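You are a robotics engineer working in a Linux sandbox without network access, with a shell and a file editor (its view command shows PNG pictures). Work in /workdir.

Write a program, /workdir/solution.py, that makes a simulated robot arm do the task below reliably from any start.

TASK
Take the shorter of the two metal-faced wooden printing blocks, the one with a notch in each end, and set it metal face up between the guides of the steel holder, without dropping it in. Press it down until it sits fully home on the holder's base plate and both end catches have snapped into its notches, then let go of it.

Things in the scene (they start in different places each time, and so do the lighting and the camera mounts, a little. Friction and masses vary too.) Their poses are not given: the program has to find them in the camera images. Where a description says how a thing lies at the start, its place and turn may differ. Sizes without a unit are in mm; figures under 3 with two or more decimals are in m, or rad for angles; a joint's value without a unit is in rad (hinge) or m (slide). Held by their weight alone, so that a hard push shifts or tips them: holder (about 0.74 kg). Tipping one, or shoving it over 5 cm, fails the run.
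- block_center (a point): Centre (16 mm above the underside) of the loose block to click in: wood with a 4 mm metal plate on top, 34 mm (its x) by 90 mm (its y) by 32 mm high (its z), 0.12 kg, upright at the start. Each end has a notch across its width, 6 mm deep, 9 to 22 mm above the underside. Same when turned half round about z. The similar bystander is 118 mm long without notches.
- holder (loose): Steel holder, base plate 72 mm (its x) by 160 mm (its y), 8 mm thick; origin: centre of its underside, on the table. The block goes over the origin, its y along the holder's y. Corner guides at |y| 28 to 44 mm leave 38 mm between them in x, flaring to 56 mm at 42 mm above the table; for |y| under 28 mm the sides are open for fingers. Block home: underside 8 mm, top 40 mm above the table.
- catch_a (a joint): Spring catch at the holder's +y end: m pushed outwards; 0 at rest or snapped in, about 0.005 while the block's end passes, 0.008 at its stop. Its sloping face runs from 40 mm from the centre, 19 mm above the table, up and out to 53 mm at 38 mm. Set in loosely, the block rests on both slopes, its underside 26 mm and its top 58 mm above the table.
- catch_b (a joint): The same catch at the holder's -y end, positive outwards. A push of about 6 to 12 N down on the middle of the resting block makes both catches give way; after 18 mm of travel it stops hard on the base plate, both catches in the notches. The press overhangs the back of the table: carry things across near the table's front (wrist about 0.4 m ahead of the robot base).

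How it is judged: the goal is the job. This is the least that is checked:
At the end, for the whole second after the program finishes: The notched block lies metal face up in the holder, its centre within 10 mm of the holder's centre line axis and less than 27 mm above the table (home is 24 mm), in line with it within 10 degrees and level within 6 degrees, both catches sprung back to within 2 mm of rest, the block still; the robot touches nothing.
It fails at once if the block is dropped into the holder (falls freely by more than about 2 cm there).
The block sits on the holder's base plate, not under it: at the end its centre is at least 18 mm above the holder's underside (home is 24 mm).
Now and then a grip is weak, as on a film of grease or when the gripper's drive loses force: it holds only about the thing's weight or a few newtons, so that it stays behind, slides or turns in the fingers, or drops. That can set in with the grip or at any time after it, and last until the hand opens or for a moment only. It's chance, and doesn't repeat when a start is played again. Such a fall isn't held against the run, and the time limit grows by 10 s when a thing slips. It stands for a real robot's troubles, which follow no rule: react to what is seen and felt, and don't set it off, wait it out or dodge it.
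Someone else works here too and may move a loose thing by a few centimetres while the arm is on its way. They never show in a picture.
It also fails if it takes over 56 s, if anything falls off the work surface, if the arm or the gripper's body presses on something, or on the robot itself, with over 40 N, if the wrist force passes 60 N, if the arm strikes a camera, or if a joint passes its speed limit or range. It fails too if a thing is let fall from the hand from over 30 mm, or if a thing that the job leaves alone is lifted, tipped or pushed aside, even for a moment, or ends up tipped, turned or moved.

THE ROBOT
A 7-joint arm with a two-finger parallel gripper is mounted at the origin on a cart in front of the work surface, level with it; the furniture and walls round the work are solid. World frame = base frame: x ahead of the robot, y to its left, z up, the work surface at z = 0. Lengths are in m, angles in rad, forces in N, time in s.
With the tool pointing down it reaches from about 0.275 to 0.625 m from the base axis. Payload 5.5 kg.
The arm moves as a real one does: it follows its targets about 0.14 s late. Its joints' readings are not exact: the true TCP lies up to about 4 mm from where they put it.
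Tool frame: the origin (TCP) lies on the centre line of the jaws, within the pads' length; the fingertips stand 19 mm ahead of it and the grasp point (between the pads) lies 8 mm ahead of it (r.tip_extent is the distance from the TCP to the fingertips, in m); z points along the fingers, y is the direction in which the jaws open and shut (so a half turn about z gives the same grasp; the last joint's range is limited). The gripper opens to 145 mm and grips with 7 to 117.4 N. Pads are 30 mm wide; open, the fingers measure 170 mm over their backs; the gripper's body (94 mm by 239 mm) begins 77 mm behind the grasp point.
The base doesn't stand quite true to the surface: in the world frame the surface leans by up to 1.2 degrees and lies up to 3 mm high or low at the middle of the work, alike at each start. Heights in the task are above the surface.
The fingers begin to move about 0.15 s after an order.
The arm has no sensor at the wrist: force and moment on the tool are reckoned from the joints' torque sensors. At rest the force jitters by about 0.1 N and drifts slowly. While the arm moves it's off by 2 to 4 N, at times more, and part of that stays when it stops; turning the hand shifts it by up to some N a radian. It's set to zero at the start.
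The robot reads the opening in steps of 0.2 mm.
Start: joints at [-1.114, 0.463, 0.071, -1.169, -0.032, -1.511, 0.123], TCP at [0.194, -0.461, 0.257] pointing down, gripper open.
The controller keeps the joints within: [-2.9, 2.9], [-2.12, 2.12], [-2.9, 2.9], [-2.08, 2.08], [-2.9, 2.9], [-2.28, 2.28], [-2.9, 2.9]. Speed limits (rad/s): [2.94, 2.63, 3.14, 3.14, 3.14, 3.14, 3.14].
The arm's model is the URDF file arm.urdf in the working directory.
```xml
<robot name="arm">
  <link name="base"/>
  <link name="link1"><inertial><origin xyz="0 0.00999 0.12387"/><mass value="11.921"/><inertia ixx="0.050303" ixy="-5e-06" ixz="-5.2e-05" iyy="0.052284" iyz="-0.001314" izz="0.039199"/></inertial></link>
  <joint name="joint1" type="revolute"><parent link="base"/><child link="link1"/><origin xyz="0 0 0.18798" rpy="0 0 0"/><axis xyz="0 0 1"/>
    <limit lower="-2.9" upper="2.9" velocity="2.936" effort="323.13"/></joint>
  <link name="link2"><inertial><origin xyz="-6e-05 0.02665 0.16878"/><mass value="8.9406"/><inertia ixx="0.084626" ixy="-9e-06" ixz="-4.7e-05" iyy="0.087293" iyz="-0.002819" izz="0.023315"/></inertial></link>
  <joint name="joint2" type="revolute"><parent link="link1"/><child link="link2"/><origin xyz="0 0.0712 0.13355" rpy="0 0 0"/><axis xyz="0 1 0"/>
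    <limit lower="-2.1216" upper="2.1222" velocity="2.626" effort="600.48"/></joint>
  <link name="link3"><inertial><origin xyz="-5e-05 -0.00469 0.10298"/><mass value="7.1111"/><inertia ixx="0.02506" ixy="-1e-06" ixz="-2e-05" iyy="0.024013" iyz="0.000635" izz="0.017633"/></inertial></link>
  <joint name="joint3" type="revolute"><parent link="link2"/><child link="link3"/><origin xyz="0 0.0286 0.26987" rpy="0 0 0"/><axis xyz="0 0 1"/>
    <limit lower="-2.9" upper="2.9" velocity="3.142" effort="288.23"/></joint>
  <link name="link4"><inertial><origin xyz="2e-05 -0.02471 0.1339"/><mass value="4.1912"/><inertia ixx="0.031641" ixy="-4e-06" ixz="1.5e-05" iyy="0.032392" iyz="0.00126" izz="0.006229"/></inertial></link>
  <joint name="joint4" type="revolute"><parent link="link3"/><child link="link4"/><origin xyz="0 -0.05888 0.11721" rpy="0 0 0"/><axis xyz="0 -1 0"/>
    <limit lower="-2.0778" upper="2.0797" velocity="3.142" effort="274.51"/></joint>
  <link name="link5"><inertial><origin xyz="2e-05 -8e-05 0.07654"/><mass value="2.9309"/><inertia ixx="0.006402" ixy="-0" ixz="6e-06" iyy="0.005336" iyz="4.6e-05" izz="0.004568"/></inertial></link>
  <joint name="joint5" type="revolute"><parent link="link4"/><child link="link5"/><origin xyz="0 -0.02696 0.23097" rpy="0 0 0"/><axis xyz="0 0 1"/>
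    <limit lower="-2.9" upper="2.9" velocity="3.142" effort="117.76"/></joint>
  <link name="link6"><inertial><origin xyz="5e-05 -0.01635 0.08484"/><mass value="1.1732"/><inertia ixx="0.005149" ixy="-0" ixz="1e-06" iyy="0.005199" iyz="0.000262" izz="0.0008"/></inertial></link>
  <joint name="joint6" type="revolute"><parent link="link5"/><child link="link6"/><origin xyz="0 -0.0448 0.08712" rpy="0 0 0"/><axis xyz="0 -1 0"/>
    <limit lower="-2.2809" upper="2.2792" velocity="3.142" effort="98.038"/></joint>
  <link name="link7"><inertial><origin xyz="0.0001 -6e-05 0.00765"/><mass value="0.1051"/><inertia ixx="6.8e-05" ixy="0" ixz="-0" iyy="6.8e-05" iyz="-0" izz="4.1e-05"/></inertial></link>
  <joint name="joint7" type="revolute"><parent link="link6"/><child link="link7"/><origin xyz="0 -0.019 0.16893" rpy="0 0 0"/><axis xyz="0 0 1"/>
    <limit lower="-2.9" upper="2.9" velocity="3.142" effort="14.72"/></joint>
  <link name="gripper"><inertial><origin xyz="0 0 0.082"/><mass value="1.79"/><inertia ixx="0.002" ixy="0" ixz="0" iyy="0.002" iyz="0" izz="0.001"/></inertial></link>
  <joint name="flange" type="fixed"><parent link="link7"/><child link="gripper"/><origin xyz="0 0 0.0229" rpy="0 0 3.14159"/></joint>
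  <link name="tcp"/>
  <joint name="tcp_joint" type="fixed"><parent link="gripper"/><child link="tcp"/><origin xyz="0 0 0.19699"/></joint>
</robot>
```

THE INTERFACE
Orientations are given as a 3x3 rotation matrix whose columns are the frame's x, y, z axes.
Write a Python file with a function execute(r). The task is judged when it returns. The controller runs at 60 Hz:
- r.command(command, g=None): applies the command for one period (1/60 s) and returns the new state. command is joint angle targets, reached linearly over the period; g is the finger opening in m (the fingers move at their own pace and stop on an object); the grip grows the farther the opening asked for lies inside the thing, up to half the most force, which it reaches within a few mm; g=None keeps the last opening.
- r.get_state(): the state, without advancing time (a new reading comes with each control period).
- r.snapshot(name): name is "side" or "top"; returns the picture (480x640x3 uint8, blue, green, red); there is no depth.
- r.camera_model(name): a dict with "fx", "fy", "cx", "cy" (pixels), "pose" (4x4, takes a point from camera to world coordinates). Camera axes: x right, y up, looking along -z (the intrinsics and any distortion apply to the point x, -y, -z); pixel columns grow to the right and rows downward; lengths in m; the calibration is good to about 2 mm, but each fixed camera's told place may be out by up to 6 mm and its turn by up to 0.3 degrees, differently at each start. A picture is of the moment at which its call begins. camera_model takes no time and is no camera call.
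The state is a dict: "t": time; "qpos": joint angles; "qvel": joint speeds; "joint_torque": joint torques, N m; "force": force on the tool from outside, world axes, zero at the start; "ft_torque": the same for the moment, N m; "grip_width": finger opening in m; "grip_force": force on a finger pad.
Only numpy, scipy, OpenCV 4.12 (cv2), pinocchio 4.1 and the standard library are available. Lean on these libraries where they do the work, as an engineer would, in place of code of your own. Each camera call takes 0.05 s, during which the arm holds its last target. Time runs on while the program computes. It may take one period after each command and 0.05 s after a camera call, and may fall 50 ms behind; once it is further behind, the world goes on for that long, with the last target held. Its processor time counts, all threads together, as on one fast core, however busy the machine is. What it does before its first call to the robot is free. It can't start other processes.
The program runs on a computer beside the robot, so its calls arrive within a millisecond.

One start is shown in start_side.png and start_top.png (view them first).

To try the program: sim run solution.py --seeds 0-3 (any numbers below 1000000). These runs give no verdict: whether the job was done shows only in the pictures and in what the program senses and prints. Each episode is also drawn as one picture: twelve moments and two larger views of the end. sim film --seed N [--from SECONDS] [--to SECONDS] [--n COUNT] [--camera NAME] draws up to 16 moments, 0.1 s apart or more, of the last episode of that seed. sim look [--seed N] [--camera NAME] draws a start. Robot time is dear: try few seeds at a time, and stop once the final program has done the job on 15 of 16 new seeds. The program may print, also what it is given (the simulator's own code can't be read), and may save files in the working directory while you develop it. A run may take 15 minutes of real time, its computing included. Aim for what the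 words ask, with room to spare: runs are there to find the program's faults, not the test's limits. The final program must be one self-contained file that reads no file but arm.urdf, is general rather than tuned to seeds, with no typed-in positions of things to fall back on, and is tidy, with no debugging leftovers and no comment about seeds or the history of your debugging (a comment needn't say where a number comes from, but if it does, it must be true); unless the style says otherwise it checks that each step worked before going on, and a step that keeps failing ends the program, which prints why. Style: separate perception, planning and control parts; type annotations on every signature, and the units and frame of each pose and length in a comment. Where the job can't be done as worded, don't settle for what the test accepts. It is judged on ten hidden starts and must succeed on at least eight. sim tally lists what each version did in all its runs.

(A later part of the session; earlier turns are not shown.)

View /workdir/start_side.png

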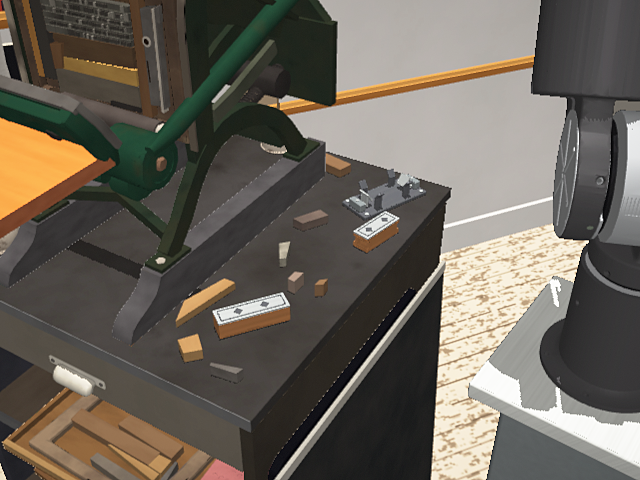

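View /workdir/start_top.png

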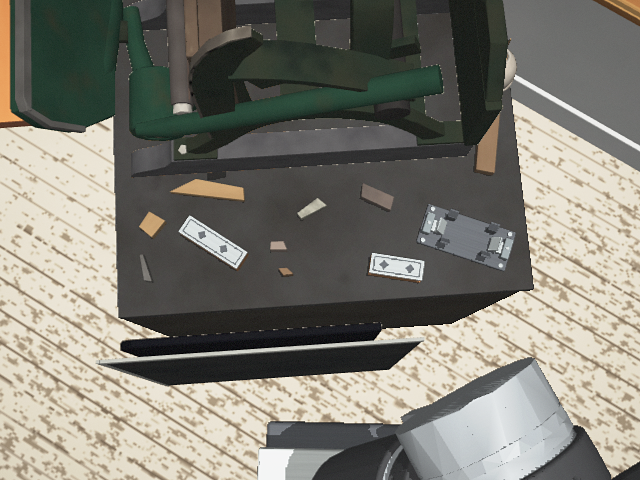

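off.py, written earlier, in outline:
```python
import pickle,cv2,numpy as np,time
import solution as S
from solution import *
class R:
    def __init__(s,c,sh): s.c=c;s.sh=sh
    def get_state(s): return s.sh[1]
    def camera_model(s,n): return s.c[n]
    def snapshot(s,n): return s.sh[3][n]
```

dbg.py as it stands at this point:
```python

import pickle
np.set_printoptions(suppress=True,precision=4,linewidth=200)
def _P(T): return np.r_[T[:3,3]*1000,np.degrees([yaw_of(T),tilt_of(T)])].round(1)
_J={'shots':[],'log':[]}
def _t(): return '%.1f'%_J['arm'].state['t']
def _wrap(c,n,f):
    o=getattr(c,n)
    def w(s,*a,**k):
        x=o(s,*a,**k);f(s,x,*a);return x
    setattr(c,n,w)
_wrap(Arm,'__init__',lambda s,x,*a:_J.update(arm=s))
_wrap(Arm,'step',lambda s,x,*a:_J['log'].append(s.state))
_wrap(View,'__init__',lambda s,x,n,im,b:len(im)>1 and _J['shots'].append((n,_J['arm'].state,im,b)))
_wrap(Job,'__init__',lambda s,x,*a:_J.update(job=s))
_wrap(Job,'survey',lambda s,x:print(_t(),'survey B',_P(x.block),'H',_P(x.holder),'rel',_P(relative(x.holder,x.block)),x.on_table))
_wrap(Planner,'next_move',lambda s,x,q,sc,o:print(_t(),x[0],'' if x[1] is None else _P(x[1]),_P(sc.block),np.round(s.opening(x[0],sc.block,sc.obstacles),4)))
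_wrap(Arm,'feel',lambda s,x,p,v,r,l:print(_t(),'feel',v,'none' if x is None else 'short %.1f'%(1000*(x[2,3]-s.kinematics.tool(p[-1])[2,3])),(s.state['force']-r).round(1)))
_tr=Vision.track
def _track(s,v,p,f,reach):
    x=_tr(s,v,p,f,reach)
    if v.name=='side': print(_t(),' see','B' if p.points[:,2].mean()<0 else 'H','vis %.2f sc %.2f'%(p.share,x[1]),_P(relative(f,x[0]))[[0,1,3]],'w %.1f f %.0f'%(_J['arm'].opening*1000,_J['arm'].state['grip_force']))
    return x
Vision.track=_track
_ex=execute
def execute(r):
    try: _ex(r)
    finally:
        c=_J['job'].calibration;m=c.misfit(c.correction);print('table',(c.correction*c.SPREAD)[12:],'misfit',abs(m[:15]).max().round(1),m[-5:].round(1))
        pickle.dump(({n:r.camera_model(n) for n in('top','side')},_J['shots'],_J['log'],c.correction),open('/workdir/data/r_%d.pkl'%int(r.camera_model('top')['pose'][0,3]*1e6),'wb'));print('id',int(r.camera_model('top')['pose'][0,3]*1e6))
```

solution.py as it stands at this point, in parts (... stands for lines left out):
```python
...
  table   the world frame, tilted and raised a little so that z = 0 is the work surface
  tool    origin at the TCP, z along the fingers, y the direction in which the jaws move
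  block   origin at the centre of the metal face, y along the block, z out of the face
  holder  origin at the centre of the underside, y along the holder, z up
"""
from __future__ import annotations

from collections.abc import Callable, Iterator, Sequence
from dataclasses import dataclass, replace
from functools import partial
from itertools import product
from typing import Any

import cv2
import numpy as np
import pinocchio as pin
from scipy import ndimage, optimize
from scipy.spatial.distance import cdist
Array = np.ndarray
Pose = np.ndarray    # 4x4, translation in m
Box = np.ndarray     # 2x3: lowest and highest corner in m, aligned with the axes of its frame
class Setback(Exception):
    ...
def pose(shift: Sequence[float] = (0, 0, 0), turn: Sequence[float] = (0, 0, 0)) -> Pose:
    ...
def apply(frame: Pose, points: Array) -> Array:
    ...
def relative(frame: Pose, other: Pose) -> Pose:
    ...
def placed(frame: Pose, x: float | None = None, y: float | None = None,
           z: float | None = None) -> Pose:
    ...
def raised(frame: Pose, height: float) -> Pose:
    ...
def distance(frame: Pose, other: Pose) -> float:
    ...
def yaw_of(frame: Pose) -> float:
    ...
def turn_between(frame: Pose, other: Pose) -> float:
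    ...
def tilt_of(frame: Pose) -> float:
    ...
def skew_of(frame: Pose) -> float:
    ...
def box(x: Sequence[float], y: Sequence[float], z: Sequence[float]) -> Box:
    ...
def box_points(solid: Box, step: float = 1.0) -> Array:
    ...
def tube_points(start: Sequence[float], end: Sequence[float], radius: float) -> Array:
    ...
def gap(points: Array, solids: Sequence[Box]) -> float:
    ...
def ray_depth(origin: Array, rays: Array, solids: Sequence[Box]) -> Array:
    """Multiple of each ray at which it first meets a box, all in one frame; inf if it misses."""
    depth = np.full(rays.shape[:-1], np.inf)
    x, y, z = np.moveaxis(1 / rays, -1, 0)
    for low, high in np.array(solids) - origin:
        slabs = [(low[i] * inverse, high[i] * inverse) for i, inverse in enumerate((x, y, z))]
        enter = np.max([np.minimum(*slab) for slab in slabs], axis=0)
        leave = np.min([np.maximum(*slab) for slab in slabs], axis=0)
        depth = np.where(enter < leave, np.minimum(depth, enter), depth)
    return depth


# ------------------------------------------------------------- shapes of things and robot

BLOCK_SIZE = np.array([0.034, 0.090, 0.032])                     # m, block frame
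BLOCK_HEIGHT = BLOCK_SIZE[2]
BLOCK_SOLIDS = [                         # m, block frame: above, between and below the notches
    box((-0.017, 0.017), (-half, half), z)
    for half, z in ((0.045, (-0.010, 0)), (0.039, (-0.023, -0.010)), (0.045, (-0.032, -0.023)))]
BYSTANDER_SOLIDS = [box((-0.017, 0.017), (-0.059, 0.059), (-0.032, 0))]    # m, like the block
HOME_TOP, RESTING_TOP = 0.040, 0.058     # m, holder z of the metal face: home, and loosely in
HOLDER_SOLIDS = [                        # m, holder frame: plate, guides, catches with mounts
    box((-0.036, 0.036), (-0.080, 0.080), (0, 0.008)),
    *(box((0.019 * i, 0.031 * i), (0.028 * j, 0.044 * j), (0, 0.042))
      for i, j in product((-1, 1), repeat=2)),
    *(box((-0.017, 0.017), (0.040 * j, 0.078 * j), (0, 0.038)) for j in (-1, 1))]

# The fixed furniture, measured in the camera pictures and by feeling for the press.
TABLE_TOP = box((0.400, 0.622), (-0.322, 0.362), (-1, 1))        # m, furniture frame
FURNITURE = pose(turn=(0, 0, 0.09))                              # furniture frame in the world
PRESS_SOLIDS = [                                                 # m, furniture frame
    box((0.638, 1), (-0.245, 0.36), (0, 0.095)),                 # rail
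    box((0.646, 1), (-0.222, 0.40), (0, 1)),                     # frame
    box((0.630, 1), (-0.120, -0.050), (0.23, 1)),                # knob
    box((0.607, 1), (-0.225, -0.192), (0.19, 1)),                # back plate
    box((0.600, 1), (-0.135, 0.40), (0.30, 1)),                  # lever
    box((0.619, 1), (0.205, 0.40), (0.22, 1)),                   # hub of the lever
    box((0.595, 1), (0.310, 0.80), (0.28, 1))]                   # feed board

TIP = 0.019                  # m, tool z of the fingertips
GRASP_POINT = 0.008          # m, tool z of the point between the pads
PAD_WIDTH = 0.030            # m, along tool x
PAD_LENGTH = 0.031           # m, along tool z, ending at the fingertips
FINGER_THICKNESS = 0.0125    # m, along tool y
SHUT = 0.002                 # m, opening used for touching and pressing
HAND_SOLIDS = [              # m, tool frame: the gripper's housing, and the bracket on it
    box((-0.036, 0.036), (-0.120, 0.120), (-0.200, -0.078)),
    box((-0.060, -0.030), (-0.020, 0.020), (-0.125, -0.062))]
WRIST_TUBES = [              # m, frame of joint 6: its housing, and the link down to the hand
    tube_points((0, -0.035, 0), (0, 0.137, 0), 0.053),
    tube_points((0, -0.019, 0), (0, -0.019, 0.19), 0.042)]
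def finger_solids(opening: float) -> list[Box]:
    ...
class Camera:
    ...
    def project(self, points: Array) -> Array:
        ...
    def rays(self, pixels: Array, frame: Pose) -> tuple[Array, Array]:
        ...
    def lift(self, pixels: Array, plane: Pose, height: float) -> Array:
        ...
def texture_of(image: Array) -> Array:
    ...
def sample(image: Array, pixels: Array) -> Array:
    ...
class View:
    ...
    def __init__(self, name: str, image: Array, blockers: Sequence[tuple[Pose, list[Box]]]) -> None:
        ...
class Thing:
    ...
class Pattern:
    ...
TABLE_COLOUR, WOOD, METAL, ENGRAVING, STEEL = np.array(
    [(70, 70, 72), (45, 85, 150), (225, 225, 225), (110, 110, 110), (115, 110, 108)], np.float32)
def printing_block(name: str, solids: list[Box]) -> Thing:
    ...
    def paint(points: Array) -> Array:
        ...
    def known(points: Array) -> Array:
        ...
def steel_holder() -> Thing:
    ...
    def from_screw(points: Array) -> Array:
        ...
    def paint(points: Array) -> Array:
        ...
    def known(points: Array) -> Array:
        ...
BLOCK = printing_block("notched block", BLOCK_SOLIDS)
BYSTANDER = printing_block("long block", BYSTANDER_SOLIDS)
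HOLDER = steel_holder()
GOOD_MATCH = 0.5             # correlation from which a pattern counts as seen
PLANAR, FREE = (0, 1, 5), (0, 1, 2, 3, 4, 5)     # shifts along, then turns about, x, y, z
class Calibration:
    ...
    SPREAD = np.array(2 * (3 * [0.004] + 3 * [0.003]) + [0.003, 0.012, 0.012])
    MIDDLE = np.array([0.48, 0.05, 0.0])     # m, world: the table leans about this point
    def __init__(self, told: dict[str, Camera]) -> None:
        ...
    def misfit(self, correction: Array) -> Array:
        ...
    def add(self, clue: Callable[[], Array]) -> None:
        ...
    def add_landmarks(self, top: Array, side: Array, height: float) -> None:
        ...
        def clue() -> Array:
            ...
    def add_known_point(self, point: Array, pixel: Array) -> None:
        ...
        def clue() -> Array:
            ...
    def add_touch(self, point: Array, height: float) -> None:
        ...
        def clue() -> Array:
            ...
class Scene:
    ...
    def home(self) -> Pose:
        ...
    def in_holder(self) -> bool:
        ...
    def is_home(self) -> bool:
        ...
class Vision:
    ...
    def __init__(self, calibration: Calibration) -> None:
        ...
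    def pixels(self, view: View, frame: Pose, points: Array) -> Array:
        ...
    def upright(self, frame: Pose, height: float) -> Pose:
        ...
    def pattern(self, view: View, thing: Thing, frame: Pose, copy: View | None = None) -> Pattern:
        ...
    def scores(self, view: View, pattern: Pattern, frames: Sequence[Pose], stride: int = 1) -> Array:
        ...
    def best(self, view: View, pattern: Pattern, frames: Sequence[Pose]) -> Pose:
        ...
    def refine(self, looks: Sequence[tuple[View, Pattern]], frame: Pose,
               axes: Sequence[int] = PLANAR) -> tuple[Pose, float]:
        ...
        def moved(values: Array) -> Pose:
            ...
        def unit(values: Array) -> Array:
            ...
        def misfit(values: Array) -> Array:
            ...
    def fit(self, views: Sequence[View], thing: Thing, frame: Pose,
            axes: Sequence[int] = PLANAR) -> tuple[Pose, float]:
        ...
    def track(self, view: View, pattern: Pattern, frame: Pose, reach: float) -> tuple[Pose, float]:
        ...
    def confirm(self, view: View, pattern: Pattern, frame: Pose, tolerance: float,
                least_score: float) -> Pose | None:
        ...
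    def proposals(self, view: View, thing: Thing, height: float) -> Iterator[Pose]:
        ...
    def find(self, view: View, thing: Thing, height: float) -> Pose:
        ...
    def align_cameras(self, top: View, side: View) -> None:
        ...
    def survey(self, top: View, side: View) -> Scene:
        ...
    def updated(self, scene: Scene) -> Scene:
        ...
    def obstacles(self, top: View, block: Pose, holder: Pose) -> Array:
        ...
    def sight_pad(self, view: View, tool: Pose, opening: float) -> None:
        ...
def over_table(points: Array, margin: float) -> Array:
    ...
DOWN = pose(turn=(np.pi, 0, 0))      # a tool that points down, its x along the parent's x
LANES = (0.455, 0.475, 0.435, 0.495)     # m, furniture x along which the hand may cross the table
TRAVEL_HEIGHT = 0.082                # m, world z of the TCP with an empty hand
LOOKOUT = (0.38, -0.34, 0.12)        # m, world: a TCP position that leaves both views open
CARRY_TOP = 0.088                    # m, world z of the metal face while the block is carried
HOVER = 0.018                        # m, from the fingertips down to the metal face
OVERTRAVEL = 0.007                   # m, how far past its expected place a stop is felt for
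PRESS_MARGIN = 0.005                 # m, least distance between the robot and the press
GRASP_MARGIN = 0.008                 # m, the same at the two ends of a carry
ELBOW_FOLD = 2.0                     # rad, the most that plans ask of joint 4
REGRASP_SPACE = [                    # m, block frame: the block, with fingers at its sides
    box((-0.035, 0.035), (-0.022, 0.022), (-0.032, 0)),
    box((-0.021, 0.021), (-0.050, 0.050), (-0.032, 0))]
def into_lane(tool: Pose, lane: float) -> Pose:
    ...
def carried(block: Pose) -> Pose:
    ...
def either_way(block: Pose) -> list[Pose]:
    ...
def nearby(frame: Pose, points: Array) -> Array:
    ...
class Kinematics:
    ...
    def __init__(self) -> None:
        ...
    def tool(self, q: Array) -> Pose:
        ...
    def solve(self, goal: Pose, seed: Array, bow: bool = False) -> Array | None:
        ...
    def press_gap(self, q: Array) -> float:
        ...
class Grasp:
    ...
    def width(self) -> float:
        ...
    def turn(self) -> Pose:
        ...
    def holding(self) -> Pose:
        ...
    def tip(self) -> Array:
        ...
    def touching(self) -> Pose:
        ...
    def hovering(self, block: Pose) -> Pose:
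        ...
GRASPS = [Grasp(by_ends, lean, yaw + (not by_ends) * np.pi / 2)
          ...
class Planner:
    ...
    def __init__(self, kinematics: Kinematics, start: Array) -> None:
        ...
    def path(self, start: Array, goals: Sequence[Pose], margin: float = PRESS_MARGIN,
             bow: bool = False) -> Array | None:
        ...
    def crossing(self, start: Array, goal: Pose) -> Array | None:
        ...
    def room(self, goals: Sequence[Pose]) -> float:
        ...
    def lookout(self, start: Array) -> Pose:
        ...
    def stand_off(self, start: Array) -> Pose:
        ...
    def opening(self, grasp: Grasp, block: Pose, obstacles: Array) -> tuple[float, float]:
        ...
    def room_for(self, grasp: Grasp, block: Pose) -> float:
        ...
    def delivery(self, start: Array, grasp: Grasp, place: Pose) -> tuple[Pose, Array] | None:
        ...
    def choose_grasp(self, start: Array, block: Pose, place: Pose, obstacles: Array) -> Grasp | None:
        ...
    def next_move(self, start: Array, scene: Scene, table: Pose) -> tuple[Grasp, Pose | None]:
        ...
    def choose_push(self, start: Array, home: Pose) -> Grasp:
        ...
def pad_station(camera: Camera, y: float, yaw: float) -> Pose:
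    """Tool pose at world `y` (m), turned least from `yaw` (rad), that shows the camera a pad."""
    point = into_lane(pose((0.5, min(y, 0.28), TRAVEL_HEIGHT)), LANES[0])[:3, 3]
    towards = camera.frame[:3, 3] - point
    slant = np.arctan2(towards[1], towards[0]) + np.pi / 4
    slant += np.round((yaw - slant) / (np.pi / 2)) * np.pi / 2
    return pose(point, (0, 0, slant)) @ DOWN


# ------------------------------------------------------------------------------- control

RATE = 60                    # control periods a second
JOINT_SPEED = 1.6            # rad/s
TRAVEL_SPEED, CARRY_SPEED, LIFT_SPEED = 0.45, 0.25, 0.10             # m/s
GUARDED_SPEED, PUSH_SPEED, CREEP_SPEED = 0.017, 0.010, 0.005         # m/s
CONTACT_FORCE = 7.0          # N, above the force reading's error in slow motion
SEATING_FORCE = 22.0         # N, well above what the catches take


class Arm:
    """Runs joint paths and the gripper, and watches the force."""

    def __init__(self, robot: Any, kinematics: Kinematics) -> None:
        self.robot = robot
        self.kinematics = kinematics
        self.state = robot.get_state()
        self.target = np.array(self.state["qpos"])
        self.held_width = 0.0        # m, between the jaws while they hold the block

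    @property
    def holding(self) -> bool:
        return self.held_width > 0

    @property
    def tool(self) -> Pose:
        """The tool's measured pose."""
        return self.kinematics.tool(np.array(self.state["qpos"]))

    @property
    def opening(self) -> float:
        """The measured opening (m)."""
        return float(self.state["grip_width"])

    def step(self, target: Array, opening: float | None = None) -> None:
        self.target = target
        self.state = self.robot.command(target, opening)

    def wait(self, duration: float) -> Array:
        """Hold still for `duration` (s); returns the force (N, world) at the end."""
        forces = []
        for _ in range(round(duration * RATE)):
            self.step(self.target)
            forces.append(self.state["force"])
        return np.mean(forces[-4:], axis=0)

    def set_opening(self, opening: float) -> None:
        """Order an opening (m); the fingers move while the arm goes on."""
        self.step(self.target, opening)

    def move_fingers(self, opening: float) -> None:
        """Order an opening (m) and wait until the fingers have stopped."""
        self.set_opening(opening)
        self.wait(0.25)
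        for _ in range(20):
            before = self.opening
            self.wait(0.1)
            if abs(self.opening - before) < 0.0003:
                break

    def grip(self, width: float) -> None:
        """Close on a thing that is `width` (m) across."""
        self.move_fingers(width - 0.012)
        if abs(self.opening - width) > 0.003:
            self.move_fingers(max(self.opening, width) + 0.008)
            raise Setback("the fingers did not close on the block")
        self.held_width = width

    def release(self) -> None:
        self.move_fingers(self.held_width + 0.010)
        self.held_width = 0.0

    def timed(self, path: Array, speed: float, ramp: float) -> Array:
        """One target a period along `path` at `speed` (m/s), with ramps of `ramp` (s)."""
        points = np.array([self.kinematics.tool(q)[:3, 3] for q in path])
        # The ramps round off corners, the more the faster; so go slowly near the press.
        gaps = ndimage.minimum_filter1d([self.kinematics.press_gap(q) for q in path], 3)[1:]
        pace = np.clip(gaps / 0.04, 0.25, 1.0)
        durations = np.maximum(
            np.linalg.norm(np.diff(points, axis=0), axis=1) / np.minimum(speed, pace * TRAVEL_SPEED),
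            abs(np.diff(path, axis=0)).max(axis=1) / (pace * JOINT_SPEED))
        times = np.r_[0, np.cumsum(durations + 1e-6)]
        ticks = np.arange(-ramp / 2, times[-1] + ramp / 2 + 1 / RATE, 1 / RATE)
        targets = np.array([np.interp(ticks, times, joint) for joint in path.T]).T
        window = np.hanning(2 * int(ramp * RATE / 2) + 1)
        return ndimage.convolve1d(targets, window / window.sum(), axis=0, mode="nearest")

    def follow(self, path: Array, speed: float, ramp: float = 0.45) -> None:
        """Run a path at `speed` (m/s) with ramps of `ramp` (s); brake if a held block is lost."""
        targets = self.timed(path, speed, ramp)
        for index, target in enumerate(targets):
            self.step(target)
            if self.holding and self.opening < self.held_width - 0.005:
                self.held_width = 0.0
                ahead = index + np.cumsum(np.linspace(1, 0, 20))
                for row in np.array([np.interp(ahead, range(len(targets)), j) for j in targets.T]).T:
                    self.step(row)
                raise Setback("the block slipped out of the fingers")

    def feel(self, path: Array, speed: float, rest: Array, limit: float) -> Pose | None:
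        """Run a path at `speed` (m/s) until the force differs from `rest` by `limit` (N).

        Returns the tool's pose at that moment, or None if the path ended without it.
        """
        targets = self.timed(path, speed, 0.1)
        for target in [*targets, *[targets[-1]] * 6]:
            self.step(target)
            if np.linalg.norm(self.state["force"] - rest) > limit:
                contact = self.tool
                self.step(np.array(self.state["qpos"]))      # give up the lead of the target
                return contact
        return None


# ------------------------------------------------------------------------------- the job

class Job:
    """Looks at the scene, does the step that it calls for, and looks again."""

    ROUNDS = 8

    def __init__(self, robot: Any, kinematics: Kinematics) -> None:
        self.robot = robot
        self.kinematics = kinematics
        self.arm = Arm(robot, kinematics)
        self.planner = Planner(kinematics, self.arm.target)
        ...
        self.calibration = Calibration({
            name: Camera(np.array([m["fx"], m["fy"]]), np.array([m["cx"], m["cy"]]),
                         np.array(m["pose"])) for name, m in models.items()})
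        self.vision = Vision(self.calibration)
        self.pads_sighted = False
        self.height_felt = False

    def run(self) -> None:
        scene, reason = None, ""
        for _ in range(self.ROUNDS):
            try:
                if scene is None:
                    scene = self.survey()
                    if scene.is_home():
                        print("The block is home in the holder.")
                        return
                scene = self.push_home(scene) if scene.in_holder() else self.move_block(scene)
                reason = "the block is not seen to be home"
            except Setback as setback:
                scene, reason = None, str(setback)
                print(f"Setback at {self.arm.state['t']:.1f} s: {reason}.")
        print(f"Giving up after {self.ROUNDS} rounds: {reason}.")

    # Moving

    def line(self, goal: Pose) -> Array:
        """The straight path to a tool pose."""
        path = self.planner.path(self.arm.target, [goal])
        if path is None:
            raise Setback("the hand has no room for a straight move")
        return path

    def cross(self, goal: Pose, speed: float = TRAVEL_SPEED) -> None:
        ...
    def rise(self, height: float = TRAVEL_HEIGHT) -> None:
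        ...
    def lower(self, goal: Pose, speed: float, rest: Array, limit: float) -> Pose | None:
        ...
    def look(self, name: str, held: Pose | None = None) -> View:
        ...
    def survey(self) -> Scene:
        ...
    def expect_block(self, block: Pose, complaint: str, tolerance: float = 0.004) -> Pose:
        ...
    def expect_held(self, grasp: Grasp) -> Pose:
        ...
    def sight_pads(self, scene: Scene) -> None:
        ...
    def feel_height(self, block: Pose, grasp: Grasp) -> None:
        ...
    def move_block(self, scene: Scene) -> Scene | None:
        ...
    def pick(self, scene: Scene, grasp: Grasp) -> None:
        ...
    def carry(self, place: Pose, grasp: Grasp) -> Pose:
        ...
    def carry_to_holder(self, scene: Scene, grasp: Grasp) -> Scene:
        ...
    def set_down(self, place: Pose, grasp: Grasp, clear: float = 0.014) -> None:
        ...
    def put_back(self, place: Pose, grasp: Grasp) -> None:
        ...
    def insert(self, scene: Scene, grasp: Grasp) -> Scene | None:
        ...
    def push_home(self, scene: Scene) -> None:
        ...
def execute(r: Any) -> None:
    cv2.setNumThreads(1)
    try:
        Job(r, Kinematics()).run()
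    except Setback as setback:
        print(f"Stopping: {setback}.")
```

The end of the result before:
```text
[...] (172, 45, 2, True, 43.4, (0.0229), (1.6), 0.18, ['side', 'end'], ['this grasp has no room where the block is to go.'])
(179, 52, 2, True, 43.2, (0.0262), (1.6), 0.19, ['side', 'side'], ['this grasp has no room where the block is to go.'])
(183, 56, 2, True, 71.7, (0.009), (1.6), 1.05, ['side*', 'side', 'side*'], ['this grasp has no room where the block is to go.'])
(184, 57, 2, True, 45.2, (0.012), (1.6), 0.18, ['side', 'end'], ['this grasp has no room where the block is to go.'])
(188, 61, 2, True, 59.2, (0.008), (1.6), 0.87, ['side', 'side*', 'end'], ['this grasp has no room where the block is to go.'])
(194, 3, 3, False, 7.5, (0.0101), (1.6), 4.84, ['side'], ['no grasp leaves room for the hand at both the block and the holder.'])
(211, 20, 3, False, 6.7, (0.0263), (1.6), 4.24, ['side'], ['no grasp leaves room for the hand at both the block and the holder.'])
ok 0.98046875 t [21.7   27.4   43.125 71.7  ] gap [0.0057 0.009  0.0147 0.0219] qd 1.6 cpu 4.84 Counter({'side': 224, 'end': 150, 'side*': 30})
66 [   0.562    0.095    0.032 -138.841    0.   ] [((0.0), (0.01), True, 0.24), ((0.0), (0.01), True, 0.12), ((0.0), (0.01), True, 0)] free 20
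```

```bash
cd /workdir; python3 - <<'E'
s=open('solution.py').read()
i=s.index("    def run(self)");j=s.index("    # Moving")
s=s[:i]+'''    def run(self) -> None:
        scene, setbacks = None, Counter()
        for _ in range(self.ROUNDS):
            try:
                if scene is None:
                    scene = self.survey()
                    if scene.is_home():
                        print("The block is home in the holder.")
                        return
                scene = self.push_home(scene) if scene.in_holder() else self.move_block(scene)
            except Setback as setback:
                scene = None
                print(f"Setback at {self.arm.state['t']:.1f} s: {setback}.")
                setbacks[str(setback)] += 1
                if setbacks[str(setback)] == self.REPEATS:
                    print(f"Giving up, since {self.REPEATS} times {setback}.")
                    return
        print(f"Giving up: after {self.ROUNDS} rounds the block is not seen to be home.")

'''+s[j:]
s=s.replace("    ROUNDS = 8\n","    ROUNDS = 8       # steps in all\n    REPEATS = 3      # times that the same thing may go wrong\n")
s=s.replace("from collections.abc","from collections import Counter\nfrom collections.abc")
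i=s.index("    try:\n        Job(r")
s=s[:i]+"    Job(r, Kinematics()).run()\n"
open('solution.py','w').write(s)
E
sed -i "s/if v.name=='side': print/if v.name=='side' and _J['arm'].state['t']>1: print/; s/_wrap(Arm,'feel',lambda s,x,p,v,r,l:print/_wrap(Arm,'feel',lambda s,x,p,v,r,l:x is not None and print/" dbg.py
./go 8; ./go 100-103
```

```text
seed 8: stopped at 23.02 s: the arm or the gripper's body pressed on something with over 40 N (gripper body/arm wrist3 on printing_press_1_c21) (23.02 s, 1.82 s of it while the program computed)
  peaks (forces smoothed over 0.04 s; joint_speed as a share of its limit): {'wrist_N': 43.08, 'joint_speed': 0.51}; upsets: ['block was moved 16 mm at 3.3 s']
  printed:
    0.0 survey B [513.3 121.9  32.4  57.3   0.3] H [ 529.5 -200.8    2.  -166.9    0.3] rel [ -57.4 -317.8   32.  -135.8    0. ] True
    4.2 Grasp(by_ends=False, lean=0, yaw=4.71238898038469) [493.2 121.   32.3   5.2   0.3] [516.7 124.6  32.2  57.2   0.3] [0.054 0.01 ]
    7.1  see B vis 0.81 sc 0.23 [-6.9  0.1 -0.9] w 2.0 f 0
    Setback at 7.1 s: the block has been moved.
    9.5 survey B [ 525.8  137.7   32.1 -122.9    0.3] H [ 532.4 -198.1    2.    13.2    0.3] rel [  70.1  328.3   32.  -136.     0. ] True
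    9.5 Grasp(by_ends=False, lean=0.14, yaw=1.5707963267948966) [492.1 132.9  32.2   5.2   0.3] [ 525.8  137.7   32.1 -122.9    0.3] [0.054 0.01 ]
    12.8  see B vis 0.86 sc 0.88 [-0.3 -0.6  0.2] w 2.0 f 0
    15.0 feel 0.005 short 8.4 [-2.9  1.1 10.5]
    15.5  see B vis 0.86 sc 0.88 [ 2.5 -1.8 -0. ] w 2.0 f 0
    16.7  see B vis 0.89 sc 0.86 [0.  0.3 0.3] w 54.0 f 0
    20.8  see B vis 0.52 sc 0.87 [1.3 0.8 1.1] w 33.7 f 59
    table [ 0.002  -0.0053  0.0011] misfit 1.5 [ 1.2 -0.3 -1.3  0.3  0.1]
seed 8 drawn, picture: /workdir/pics/film_12_8.png
1 run
seed 100: ran (25.14 s, 1.01 s of it while the program computed)
  peaks (forces smoothed over 0.04 s; joint_speed as a share of its limit): {'wrist_N': 21.97, 'joint_speed': 0.51}
  printed:
    0.0 survey B [462.8   6.6  31.5  67.9   0.3] H [ 508.9 -191.9    0.1  159.1    0.3] rel [ 113.9 -169.    32.   -91.2    0. ] True
    3.9 Grasp(by_ends=False, lean=0.14, yaw=4.71238898038469)  [464.5   6.7  31.8  67.9   0.3] [0.054 0.01 ]
    5.9  see B vis 0.91 sc 0.91 [0.5 0.2 0.1] w 2.0 f 0
    7.8 feel 0.005 short 9.7 [-3.   1.5 11.3]
    8.3  see B vis 0.91 sc 0.91 [-1.5  2.2 -0.2] w 2.0 f 0
    9.5  see B vis 0.82 sc 0.88 [ 0.1 -0.4  0.2] w 54.0 f 0
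    13.6  see B vis 0.52 sc 0.87 [-2.  -0.9  0.7] w 33.7 f 59
    16.0  see B vis 0.54 sc 0.78 [ 1.1 -2.3  1.1] w 33.7 f 59
    16.0  see H vis 0.88 sc 0.81 [ 0.6 -0.1 -0.4] w 33.7 f 59
    17.9 feel 0.017 short 4.7 [ 2.4 -1.9  3.7]
    21.4 feel 0.005 short 5.9 [-2.8  2.9 21.4]
    23.6 survey B [ 507.  -184.8   43.1  159.9    1.3] H [ 508.8 -184.6    3.3  159.8    0.3] rel [ 1.6  1.  39.8  0.1  1.1] False
    The block is home in the holder.
    table [ 0.0023 -0.0043  0.0011] misfit 0.8 [ 1.4  0.1 -1.4 -0.1  0.1]
    id 246787
seed 101: ran (27.29 s, 0.88 s of it while the program computed)
  peaks (forces smoothed over 0.04 s; joint_speed as a share of its limit): {'wrist_N': 25.57, 'joint_speed': 0.51}
  printed:
    0.0 survey B [ 454.9  184.7   32.1 -165.4    0.3] H [ 505.7 -196.3    2.  -175.8    0.3] rel [  23.1 -383.5   32.    10.5    0. ] True
    4.3 Grasp(by_ends=False, lean=0.38, yaw=1.5707963267948966)  [ 454.9  184.7   32.3 -165.5    0.3] [0.054 0.01 ]
    5.8  see B vis 0.85 sc 0.88 [-0.2 -0.6  0.3] w 2.0 f 0
    8.0 feel 0.005 short 8.2 [-0.9  1.9  8.6]
    8.5  see B vis 0.85 sc 0.88 [ 0.7 -0.1  0.1] w 2.0 f 0
    9.6  see B vis 0.82 sc 0.89 [ 0.1  0.4 -0.1] w 54.0 f 0
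    13.9  see B vis 0.38 sc 0.89 [1.8 0.5 0.4] w 33.7 f 59
    17.9  see B vis 0.61 sc 0.86 [ 0.2 -0.8  1.7] w 33.7 f 59
    17.9  see H vis 0.79 sc 0.76 [ 0.1 -0.4  0.1] w 33.7 f 59
    23.2 feel 0.005 short 5.2 [-2.8 -2.3 24.1]
    25.7 survey B [ 502.9 -197.5   44.     4.9    0.7] H [ 503.7 -197.7    3.5 -175.8    0.3] rel [   0.8   -0.    40.5 -179.3    1. ] False
    The block is home in the holder.
    table [ 0.0022 -0.0055 -0.0009] misfit 0.9 [ 1.1 -0.  -1.  -0.   0. ]
    id 258478
seed 102: ran (40.99 s, 1.88 s of it while the program computed)
  peaks (forces smoothed over 0.04 s; joint_speed as a share of its limit): {'wrist_N': 23.72, 'joint_speed': 0.51}; upsets: ['block was moved 26 mm at 3.4 s']
  printed:
    0.0 survey B [451.1 284.2  32.4  83.8   0.2] H [485.2 -88.6   1.5 170.9   0.2] rel [  92.4 -362.6   32.   -87.1    0. ] True
    4.6 Grasp(by_ends=False, lean=0.14, yaw=4.71238898038469)  [450.3 284.   32.5  83.7   0.2] [0.054 0.01 ]
    6.8  see B vis 0.87 sc 0.56 [ 5.5 11.2 -0.2] w 2.0 f 0
    Setback at 6.8 s: the block has been moved.
    9.2 survey B [426.2 292.   32.5 -96.3   0.2] H [483.4 -89.    1.9 170.7   0.2] rel [ 117.7 -366.8   32.    93.     0. ] True
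    9.2 Grasp(by_ends=False, lean=0.14, yaw=1.5707963267948966)  [426.2 292.   32.5 -96.3   0.2] [0.05   0.0072]
    12.1  see B vis 0.89 sc 0.88 [-0.2 -0.5 -0. ] w 2.0 f 0
    14.2 feel 0.005 short 8.5 [-1.6  0.7  9.2]
    14.7  see B vis 0.88 sc 0.88 [ 2.2 -1.5 -0.1] w 2.0 f 0
    15.8  see B vis 0.72 sc 0.83 [-0.1  0.2  0.2] w 50.1 f 0
    Setback at 19.7 s: the block slipped out of the fingers.
    21.8 survey B [421.5 286.3  34.   84.3   0.2] H [482.6 -87.6   3.  170.8   0.2] rel [ 120.3 -359.1   32.   -86.5    0. ] True
    21.8 Grasp(by_ends=False, lean=0.14, yaw=4.71238898038469)  [421.5 286.3  34.   84.3   0.2] [0.052  0.0081]
    25.2  see B vis 0.72 sc 0.83 [0.4 0.2 0.2] w 51.9 f 0
    29.3  see B vis 0.45 sc 0.85 [-1.  -0.5  1.3] w 33.7 f 59
    32.0  see B vis 0.53 sc 0.85 [ 0.9 -2.   0.5] w 33.7 f 59
    32.0  see H vis 0.82 sc 0.75 [ 0.7 -0.1 -0.5] w 33.7 f 59
    37.0 feel 0.005 short 6.1 [-0.7 -1.2 26. ]
    39.3 survey B [480.8 -84.9  43.4 171.8   1.1] H [482.2 -86.1   3.  171.3   0.2] rel [ 1.6 -0.8 40.4  0.5  1.2] False
    The block is home in the holder.
    table [ 0.0027 -0.0027 -0.0004] misfit 1.0 [ 0.9 -0.  -0.8  0.   0.1]
    id 284296
seed 103: ran (34.23 s, 1.34 s of it while the program computed)
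  peaks (forces smoothed over 0.04 s; joint_speed as a share of its limit): {'wrist_N': 27.63, 'joint_speed': 0.51}; upsets: ['block was moved 18 mm at 1.9 s']
  printed:
    0.0 survey B [ 477.2   24.    32.5 -170.6    0.3] H [ 501.5 -180.1    1.2   16.6    0.3] rel [ 34.9 202.5  32.  172.7   0. ] True
    4.0 Grasp(by_ends=True, lean=0.12, yaw=3.141592653589793)  [ 478.    15.3   35.7 -170.8    0.6] [0.11 0.01]
    6.5  see B vis 0.92 sc 0.40 [  2.8 -10.4  -0.7] w 2.0 f 0
    Setback at 6.5 s: the block has been moved.
    8.4 survey B [ 477.8   -2.2   35.9 -170.8    0.6] H [ 501.8 -188.3    5.7   16.5    0.6] rel [ 29.8 184.9  32.  172.7   0. ] True
    8.4 Grasp(by_ends=True, lean=-0.12, yaw=3.141592653589793)  [ 477.8   -2.2   35.9 -170.8    0.6] [0.11 0.01]
    10.4  see B vis 0.78 sc 0.92 [0.1 0.2 0. ] w 2.0 f 0
    13.2 feel 0.005 short 5.2 [-0.7 -0.  11.3]
    13.7  see B vis 0.73 sc 0.92 [ 2.1 -0.6  0.2] w 2.0 f 0
    14.8  see B vis 0.80 sc 0.92 [-0.1  0.2 -0.2] w 110.0 f 0
    18.6  see B vis 0.56 sc 0.91 [-0.5  0.1  0.1] w 89.7 f 59
    21.4  see B vis 0.31 sc 0.89 [-2.8  1.6  1.3] w 89.7 f 59
    21.4  see H vis 0.74 sc 0.68 [0.1 0.3 0.3] w 89.7 f 59
    25.5  see B vis 0.90 sc 0.72 [-3.5  3.9  0.6] w 2.0 f 0
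    30.7 feel 0.005 short 5.7 [-4.1  2.2 24.4]
    32.6 survey B [ 497.9 -192.    43.8   16.4    1.5] H [ 499.9 -192.3    3.9   16.5    0.6] rel [-2.   0.5 39.8 -0.1  2. ] False
    The block is home in the holder.
    table [ 0.0016 -0.0097  0.0005] misfit 1.7 [ 1.  -0.2 -0.8 -0.3 -0.1]
    id 264076
seed 100 drawn, picture: /workdir/pics/film_16_100.png
seed 101 drawn, picture: /workdir/pics/film_16_101.png
seed 102 drawn, picture: /workdir/pics/film_16_102.png
seed 103 drawn, picture: /workdir/pics/film_16_103.png
4 run
```

```bash
cd /workdir; sim film --seed 8 --from 21 --to 23.02 --n 6 --camera side; python3 -c "
import cv2,numpy as np
a=cv2.imread('pics/film_12_8.png');cv2.imwrite('z.png',cv2.resize(a[675:1000],None,fx=1.6,fy=1.6,interpolation=cv2.INTER_CUBIC))"; ls -t pics | head -2
python3 - <<'E'
s=open('dbg.py').read()
s=s.replace("    try: _ex(r)","    cm={n:r.camera_model(n) for n in('top','side')}\n    try: _ex(r)").replace("({n:r.camera_model(n) for n in('top','side')},_J","(cm,_J").replace("r.camera_model('top')['pose']","cm['top']['pose']")
open('dbg.py','w').write(s)
from off import *
k=Kinematics();p=Planner(k,np.array([0,0,.07]));g=Grasp(False,.14,np.pi/2)
for B in either_way(pose((.4921,.1329,.0335),(0,0,.09))):
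  for z in (.088,.07,.05,.0335):
    T=placed(B,z=z)@g.holding;q=k.solve(T,p.middle)
    if q is not None:
        c=apply(FURNITURE.T,apply(T,box_points(HAND_SOLIDS[0])));print(z,k.press_gap(q),c[c[:,0]>.55].round(3).tolist())
E
```

View /workdir/z.png

```text
picture: /workdir/pics/part_2_8.png
part_2_8.png
film_16_103.png
0.088 0.008011518619431612 [[0.622, 0.023, 0.282], [0.622, 0.04, 0.161], [0.622, 0.095, 0.292], [0.622, 0.112, 0.171]]
0.07 0.02394680017484374 [[0.622, 0.023, 0.264], [0.622, 0.04, 0.143], [0.622, 0.095, 0.274], [0.622, 0.112, 0.153]]
0.05 0.023946799991562573 [[0.622, 0.023, 0.244], [0.622, 0.04, 0.123], [0.622, 0.095, 0.254], [0.622, 0.112, 0.133]]
0.0335 0.019740168798255766 [[0.622, 0.023, 0.227], [0.622, 0.04, 0.107], [0.622, 0.095, 0.237], [0.622, 0.112, 0.117]]
0.088 0.008011476344847723 [[0.622, 0.153, 0.282], [0.622, 0.136, 0.161], [0.622, 0.082, 0.292], [0.622, 0.064, 0.171]]
0.07 0.0239468624135889 [[0.622, 0.153, 0.264], [0.622, 0.136, 0.143], [0.622, 0.082, 0.274], [0.622, 0.064, 0.153]]
0.05 0.02394684646246026 [[0.622, 0.153, 0.244], [0.622, 0.136, 0.123], [0.622, 0.082, 0.254], [0.622, 0.064, 0.133]]
0.0335 0.019740304460857724 [[0.622, 0.153, 0.227], [0.622, 0.136, 0.107], [0.622, 0.082, 0.237], [0.622, 0.064, 0.117]]
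```

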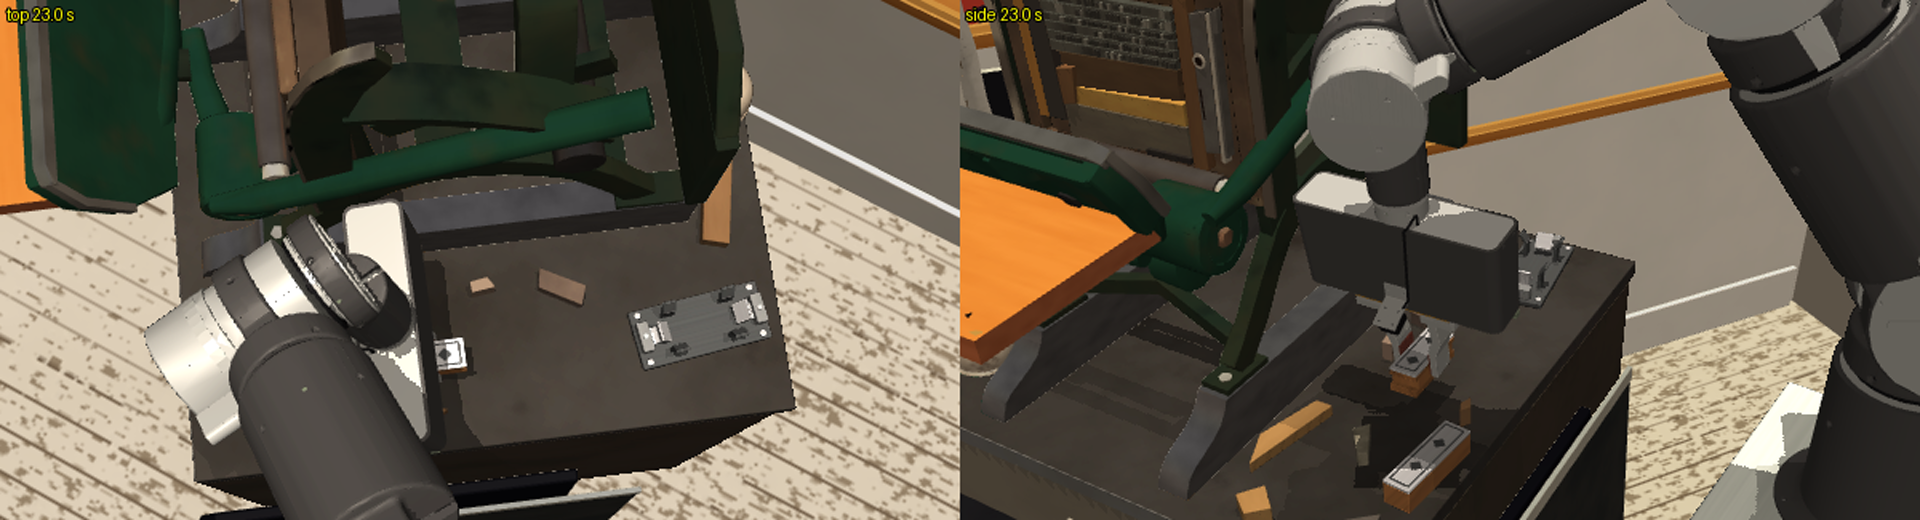

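```bash
cd /workdir; cat > poke.py <<'E'

def execute(r):
    k=Kinematics();j=Job(r,k);a=j.arm;k.press_gap=lambda q:1.0;a.set_opening(.02)
    def T(u,y,z,lean=0): return FURNITURE@pose((u,y,z),(lean,0,0))@pose(turn=(0,0,-np.pi/2))@DOWN
    def poke(A,B,back):
        a.follow(j.line(A),.25,.3);c=a.feel(j.line(B),.016,a.wait(.2),5.5)
        p=relative(FURNITURE,a.tool if c is None else c);print('%.1f'%a.state['t'],'free' if c is None else 'HIT ',p[:3,3].round(3),'lean %.2f'%(np.pi-tilt_of(p)),flush=True)
        a.follow(j.line(FURNITURE@pose(back)@FURNITURE.T@a.tool),.15,.15)
    if MODE==0:
        a.follow(j.line(T(.42,-.33,.097)),.45)
        for y in np.arange(-.15,.36,.055):
            u=.478 if y<.12 else .462
            poke(T(u,y,.097),T(.535,y,.097),(-.012,0,0));a.follow(j.line(T(.462,y,.097)),.25,.2)
    else:
        a.follow(j.line(T(.42,-.33,.097)),.45);a.follow(j.line(T(.515,-.31,.097)),.2)
        poke(T(.515,-.295,.097),T(.515,-.24,.097),(0,-.03,0))
        a.follow(j.line(T(.53,-.30,.075,.48)),.2);a.follow(j.line(T(.555,-.27,.075,.48)),.2)
        poke(T(.555,-.255,.075,.48),T(.555,-.17,.075,.48),(0,-.03,0))
        poke(T(.52,-.22,.075,.48),T(.52,-.15,.075,.48),(0,-.02,0))
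        a.follow(j.line(T(.45,-.22,.085,.48)),.25);a.follow(j.line(T(.45,-.10,.07)),.25)
        for y in (-.10,-.04,.04,.10,.16,.22,.29):
            poke(T(.49 if y<.15 else .475,y,.06 if y<0 else .056),T(.535,y,.06 if y<0 else .056),(-.012,0,0));a.follow(j.line(T(.47,y,.06)),.25,.2)
E
(cat solution.py; echo MODE=0; cat poke.py) > p0.py; (cat solution.py; echo MODE=1; cat poke.py) > p1.py; sim run p0.py --seeds 3; sim run p1.py --seeds 3
```

```text
seed 3: ran (45.33 s)
  peaks (forces smoothed over 0.04 s; joint_speed as a share of its limit): {'wrist_N': 27.04, 'joint_speed': 0.38}
  printed:
    6.3 HIT  [ 0.535 -0.15   0.097] lean 0.00
    10.6 HIT  [ 0.519 -0.095  0.097] lean 0.00
    14.9 HIT  [ 0.521 -0.04   0.097] lean 0.00
    19.9 HIT  [0.532 0.015 0.097] lean 0.00
    25.0 HIT  [0.532 0.07  0.097] lean 0.00
    28.9 HIT  [0.498 0.125 0.097] lean 0.00
    32.7 HIT  [0.498 0.18  0.097] lean 0.00
    37.0 HIT  [0.506 0.235 0.097] lean 0.00
    40.3 HIT  [0.489 0.29  0.097] lean 0.00
    43.5 HIT  [0.489 0.345 0.097] lean 0.00
seed 3 drawn, picture: /workdir/pics/film_17_3.png
1 run
seed 3: stopped at 5.53 s: the program stopped with an error, or used up its computing time (5.53 s)
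  peaks (forces smoothed over 0.04 s; joint_speed as a share of its limit): {'wrist_N': 12.27, 'joint_speed': 0.38}
  printed:
    5.2 HIT  [ 0.515 -0.261  0.097] lean 0.00
    Traceback (most recent call last):
      File "/workdir/p1.py", line 1259, in execute
        a.follow(j.line(T(.53,-.30,.075,.48)),.2);a.follow(j.line(T(.555,-.27,.075,.48)),.2)
                 ~~~~~~^^^^^^^^^^^^^^^^^^^^^^
      File "/workdir/p1.py", line 1028, in line
        raise Setback("the hand has no room for a straight move")
    program.Setback: the hand has no room for a straight move
seed 3 drawn, picture: /workdir/pics/film_18_3.png
1 run
```

```bash
cd /workdir; python3 - <<'E'
s=open('poke.py').read()
s=s[:s.index("        a.follow(j.line(T(.42,-.33,.097)),.45);a")]+'''        a.follow(j.line(T(.42,-.33,.097)),.45);a.follow(j.line(T(.45,-.23,.08,.48)),.25)
        poke(T(.545,-.235,.075,.48),T(.545,-.16,.075,.48),(0,-.02,0))
        a.follow(j.line(T(.515,-.21,.075,.48)),.1)
        poke(T(.515,-.19,.075,.48),T(.515,-.13,.075,.48),(0,-.02,0))
        a.follow(j.line(T(.45,-.19,.085,.48)),.25);a.follow(j.line(T(.45,.125,.07)),.3)
        for y in (.125,.29):
            a.follow(j.line(T(.46,y,.06)),.25,.2);poke(T(.485,y,.056),T(.535,y,.056),(-.03,0,0))
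'''
open('poke.py','w').write(s)
E
(cat solution.py; echo MODE=1; cat poke.py) > p1.py; sim run p1.py --seeds 3; wc -l solution.py; grep -n "^class \|^def \|    def " solution.py | awk '{print $2,$3}' | cut -d'(' -f1 | sort | uniq -d
```

```text
seed 3: stopped at 6.66 s: the arm or the gripper's body pressed on something with over 40 N (gripper body/arm wrist3 on printing_press_1_c5) (6.66 s)
  peaks (forces smoothed over 0.04 s; joint_speed as a share of its limit): {'wrist_N': 43.89, 'joint_speed': 0.48}
  printed:
    5.2 HIT  [ 0.545 -0.206  0.075] lean 0.48
seed 3 drawn, picture: /workdir/pics/film_19_3.png
1 run
1241 solution.py
def __init__
def clue
def holding
def known
def misfit
def opening
def paint
def survey
def tool
```

```bash
cd /workdir; export OMP_NUM_THREADS=1; python3 - <<'E'
s=open('solution.py').read()
a=s.index("    box((0.638, 1)");b=s.index("TIP = 0.019")
s=s[:a]+'''    box((0.638, 1), (-0.245, 0.36), (0, 0.095)),                 # rail
    box((0.646, 1), (-0.225, 0.40), (0, 1)),                     # frame
    box((0.634, 1), (-0.130, -0.020), (0.22, 1)),                # knob
    box((0.607, 1), (-0.228, -0.186), (0.18, 1)),                # back plate
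    box((0.600, 1), (-0.140, 0.40), (0.31, 1)),                  # lever
    box((0.614, 1), (0.100, 0.40), (0.21, 1)),                   # roller and its arm
    box((0.605, 1), (0.265, 0.40), (0.21, 1)),                   # hub of the lever
    box((0.595, 1), (0.310, 0.80), (0.30, 1))]                   # feed board

'''+s[b:]
open('solution.py','w').write(s)
E
python3 - <<'E'
from off import *
k=Kinematics();m=np.array([0.1, 0.6, .07, -1.5, 0.0, -1.05, 0.0])
def T(u,y,z,lean=0): return FURNITURE@pose((u,y,z),(lean,0,0))@pose(turn=(0,0,-np.pi/2))@DOWN
g=lambda *a:round(k.press_gap(k.solve(T(*a),m)),4)
print('20 mm short of each contact:',[g(u-.02,y,.097) for u,y in((.535,-.15),(.519,-.095),(.521,-.04),(.532,.015),(.532,.07),(.498,.125),(.498,.18),(.506,.235),(.489,.29),(.489,.345))],g(.515,-.281,.097),g(.545,-.226,.075,.48),[g(.515,y,.075,.48) for y in(-.226,-.21,-.2,-.19)])
E
python3 fuzz.py 4 | sed 's/np.float64//g' | grep -v "True.*\[\])"; sed -n 1,140p solution.py
```

```text
20 mm short of each contact: [np.float64(0.0), np.float64(0.013), np.float64(0.013), np.float64(0.002), np.float64(0.0), np.float64(0.0132), np.float64(0.0132), np.float64(0.0), np.float64(0.0067), np.float64(0.0067)] 0.0006 0.0051 [np.float64(0.0108), np.float64(0.0022), np.float64(0.0), np.float64(0.0)]
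(66, 3, 1, False, 8.7, (0.0089), (1.6), 4.96, ['end'], ['no grasp leaves room for the hand at both the block and the holder.'])
(93, 30, 1, False, 6.9, (0.0201), (1.6), 4.33, ['side'], ['no grasp leaves room for the hand at both the block and the holder.'])
(132, 5, 2, True, 47.4, (0.0156), (1.6), 0.17, ['side', 'end'], ['this grasp has no room where the block is to go.'])
(150, 23, 2, False, 24.6, (0.0069), (1.6), 0.2, ['end'], ['the hand has no free way across the table.', 'the hand has no room for a straight move.'])
(167, 40, 2, True, 40.2, (0.0263), (1.6), 0.22, ['side', 'side'], ['this grasp has no room where the block is to go.'])
(179, 52, 2, True, 43.0, (0.0206), (1.6), 0.22, ['side', 'side'], ['this grasp has no room where the block is to go.'])
(184, 57, 2, True, 45.3, (0.015), (1.6), 0.19, ['side', 'end'], ['this grasp has no room where the block is to go.'])
(188, 61, 2, True, 57.8, (0.0142), (1.6), 0.86, ['side', 'side*', 'end'], ['this grasp has no room where the block is to go.'])
(194, 3, 3, False, 8.7, (0.0089), (1.6), 4.74, ['end'], ['no grasp leaves room for the hand at both the block and the holder.'])
(211, 20, 3, False, 6.6, (0.0265), (1.6), 4.22, ['side'], ['no grasp leaves room for the hand at both the block and the holder.'])
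ok 0.98046875 t [21.775 27.5   34.825 57.8  ] gap [0.006  0.0071 0.0145 0.0207] qd 1.6 cpu 4.96 Counter({'end': 214, 'side': 169, 'side*': 11})
"""Pick up the notched printing block and click it into the steel holder.

Lengths are in m, angles in rad, forces in N and times in s. A pose is a 4x4 matrix that
takes points from a thing's frame to its parent's, the world unless a comment says otherwise.
  world   the robot's base frame, as the joint readings and arm.urdf give it
  table   the world frame, tilted and raised a little so that z = 0 is the work surface
  tool    origin at the TCP, z along the fingers, y the direction in which the jaws move
  block   origin at the centre of the metal face, y along the block, z out of the face
  holder  origin at the centre of the underside, y along the holder, z up
"""
from __future__ import annotations

from collections import Counter
from collections.abc import Callable, Iterator, Sequence
from dataclasses import dataclass, replace
from functools import partial
from itertools import product
from typing import Any

import cv2
import numpy as np
import pinocchio as pin
from scipy import ndimage, optimize
from scipy.spatial.distance import cdist

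Array = np.ndarray
Pose = np.ndarray    # 4x4, translation in m
Box = np.ndarray     # 2x3: lowest and highest corner in m, aligned with the axes of its frame


class Setback(Exception):
    """A step did not work; the job looks at the scene again and goes on from there."""


# ------------------------------------------------------------------------------ geometry

def pose(shift: Sequence[float] = (0, 0, 0), turn: Sequence[float] = (0, 0, 0)) -> Pose:
    """Pose from a translation (m) and a rotation vector (rad)."""
    matrix = np.eye(4)
    matrix[:3, :3] = pin.exp3(np.array(turn, float))
    matrix[:3, 3] = shift
    return matrix


def apply(frame: Pose, points: Array) -> Array:
    """Points (m) given in `frame`, expressed in its parent."""
    return points @ frame[:3, :3].T + frame[:3, 3]


def relative(frame: Pose, other: Pose) -> Pose:
    """`other` expressed in `frame`; both have the same parent."""
    return np.linalg.solve(frame, other)


def placed(frame: Pose, x: float | None = None, y: float | None = None,
           z: float | None = None) -> Pose:
    """`frame` with the given coordinates (m, in its parent) replaced."""
    moved = frame.copy()
    moved[:3, 3] = [old if new is None else new for old, new in zip(frame[:3, 3], (x, y, z))]
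    return moved


def raised(frame: Pose, height: float) -> Pose:
    """`frame` moved by `height` (m) along its parent's z."""
    return placed(frame, z=frame[2, 3] + height)


def distance(frame: Pose, other: Pose) -> float:
    """Distance (m) between the origins of two frames with the same parent."""
    return float(np.linalg.norm(frame[:3, 3] - other[:3, 3]))


def yaw_of(frame: Pose) -> float:
    """Turn (rad) about the parent's z."""
    return float(np.arctan2(frame[1, 0], frame[0, 0]))


def turn_between(frame: Pose, other: Pose) -> float:
    """Angle (rad) between two frames with the same parent."""
    return float(np.linalg.norm(pin.log3(frame[:3, :3].T @ other[:3, :3])))


def tilt_of(frame: Pose) -> float:
    """Angle (rad) between the frame's z and its parent's."""
    return float(np.arccos(np.clip(frame[2, 2], -1, 1)))


def skew_of(frame: Pose) -> float:
    """Size of the yaw (rad) of a thing that is the same when turned half round."""
    return abs((yaw_of(frame) + np.pi / 2) % np.pi - np.pi / 2)


def box(x: Sequence[float], y: Sequence[float], z: Sequence[float]) -> Box:
    """Box from its range (m) along each axis."""
    return np.sort(np.array([x, y, z], float).T, axis=0)


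def box_points(solid: Box, step: float = 1.0) -> Array:
    """Grid of points (m) through a box, at most `step` (m) apart; by default its corners."""
    axes = [np.linspace(a, b, int(np.ceil((b - a) / step)) + 1) for a, b in solid.T]
    return np.stack(np.meshgrid(*axes), -1).reshape(-1, 3)


def tube_points(start: Sequence[float], end: Sequence[float], radius: float) -> Array:
    """Points (m) on the wall of a cylinder round the line from `start` to `end`."""
    across = np.linalg.svd(np.subtract([end], start))[2][1:]
    angles = np.linspace(0, 2 * np.pi, 16, endpoint=False)
    ring = radius * np.c_[np.cos(angles), np.sin(angles)] @ across
    return (np.linspace(start, end, 9)[:, None] + ring).reshape(-1, 3)


def gap(points: Array, solids: Sequence[Box]) -> float:
    """Least distance (m) from the points to the boxes, all in one frame; 0 inside a box."""
    return min(np.linalg.norm(points - np.clip(points, *solid), axis=1).min(initial=1.0)
               for solid in solids)


def ray_depth(origin: Array, rays: Array, solids: Sequence[Box]) -> Array:
    """Multiple of each ray at which it first meets a box, all in one frame; inf if it misses."""
    depth = np.full(rays.shape[:-1], np.inf)
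    x, y, z = np.moveaxis(1 / rays, -1, 0)
    for low, high in np.array(solids) - origin:
        slabs = [(low[i] * inverse, high[i] * inverse) for i, inverse in enumerate((x, y, z))]
        enter = np.max([np.minimum(*slab) for slab in slabs], axis=0)
        leave = np.min([np.maximum(*slab) for slab in slabs], axis=0)
        depth = np.where(enter < leave, np.minimum(depth, enter), depth)
    return depth


# ------------------------------------------------------------- shapes of things and robot

BLOCK_SIZE = np.array([0.034, 0.090, 0.032])                     # m, block frame
BLOCK_HEIGHT = BLOCK_SIZE[2]
BLOCK_SOLIDS = [                         # m, block frame: above, between and below the notches
    box((-0.017, 0.017), (-half, half), z)
    for half, z in ((0.045, (-0.010, 0)), (0.039, (-0.023, -0.010)), (0.045, (-0.032, -0.023)))]
BYSTANDER_SOLIDS = [box((-0.017, 0.017), (-0.059, 0.059), (-0.032, 0))]    # m, like the block
HOME_TOP, RESTING_TOP = 0.040, 0.058     # m, holder z of the metal face: home, and loosely in
HOLDER_SOLIDS = [                        # m, holder frame: plate, guides, catches with mounts
    box((-0.036, 0.036), (-0.080, 0.080), (0, 0.008)),
```

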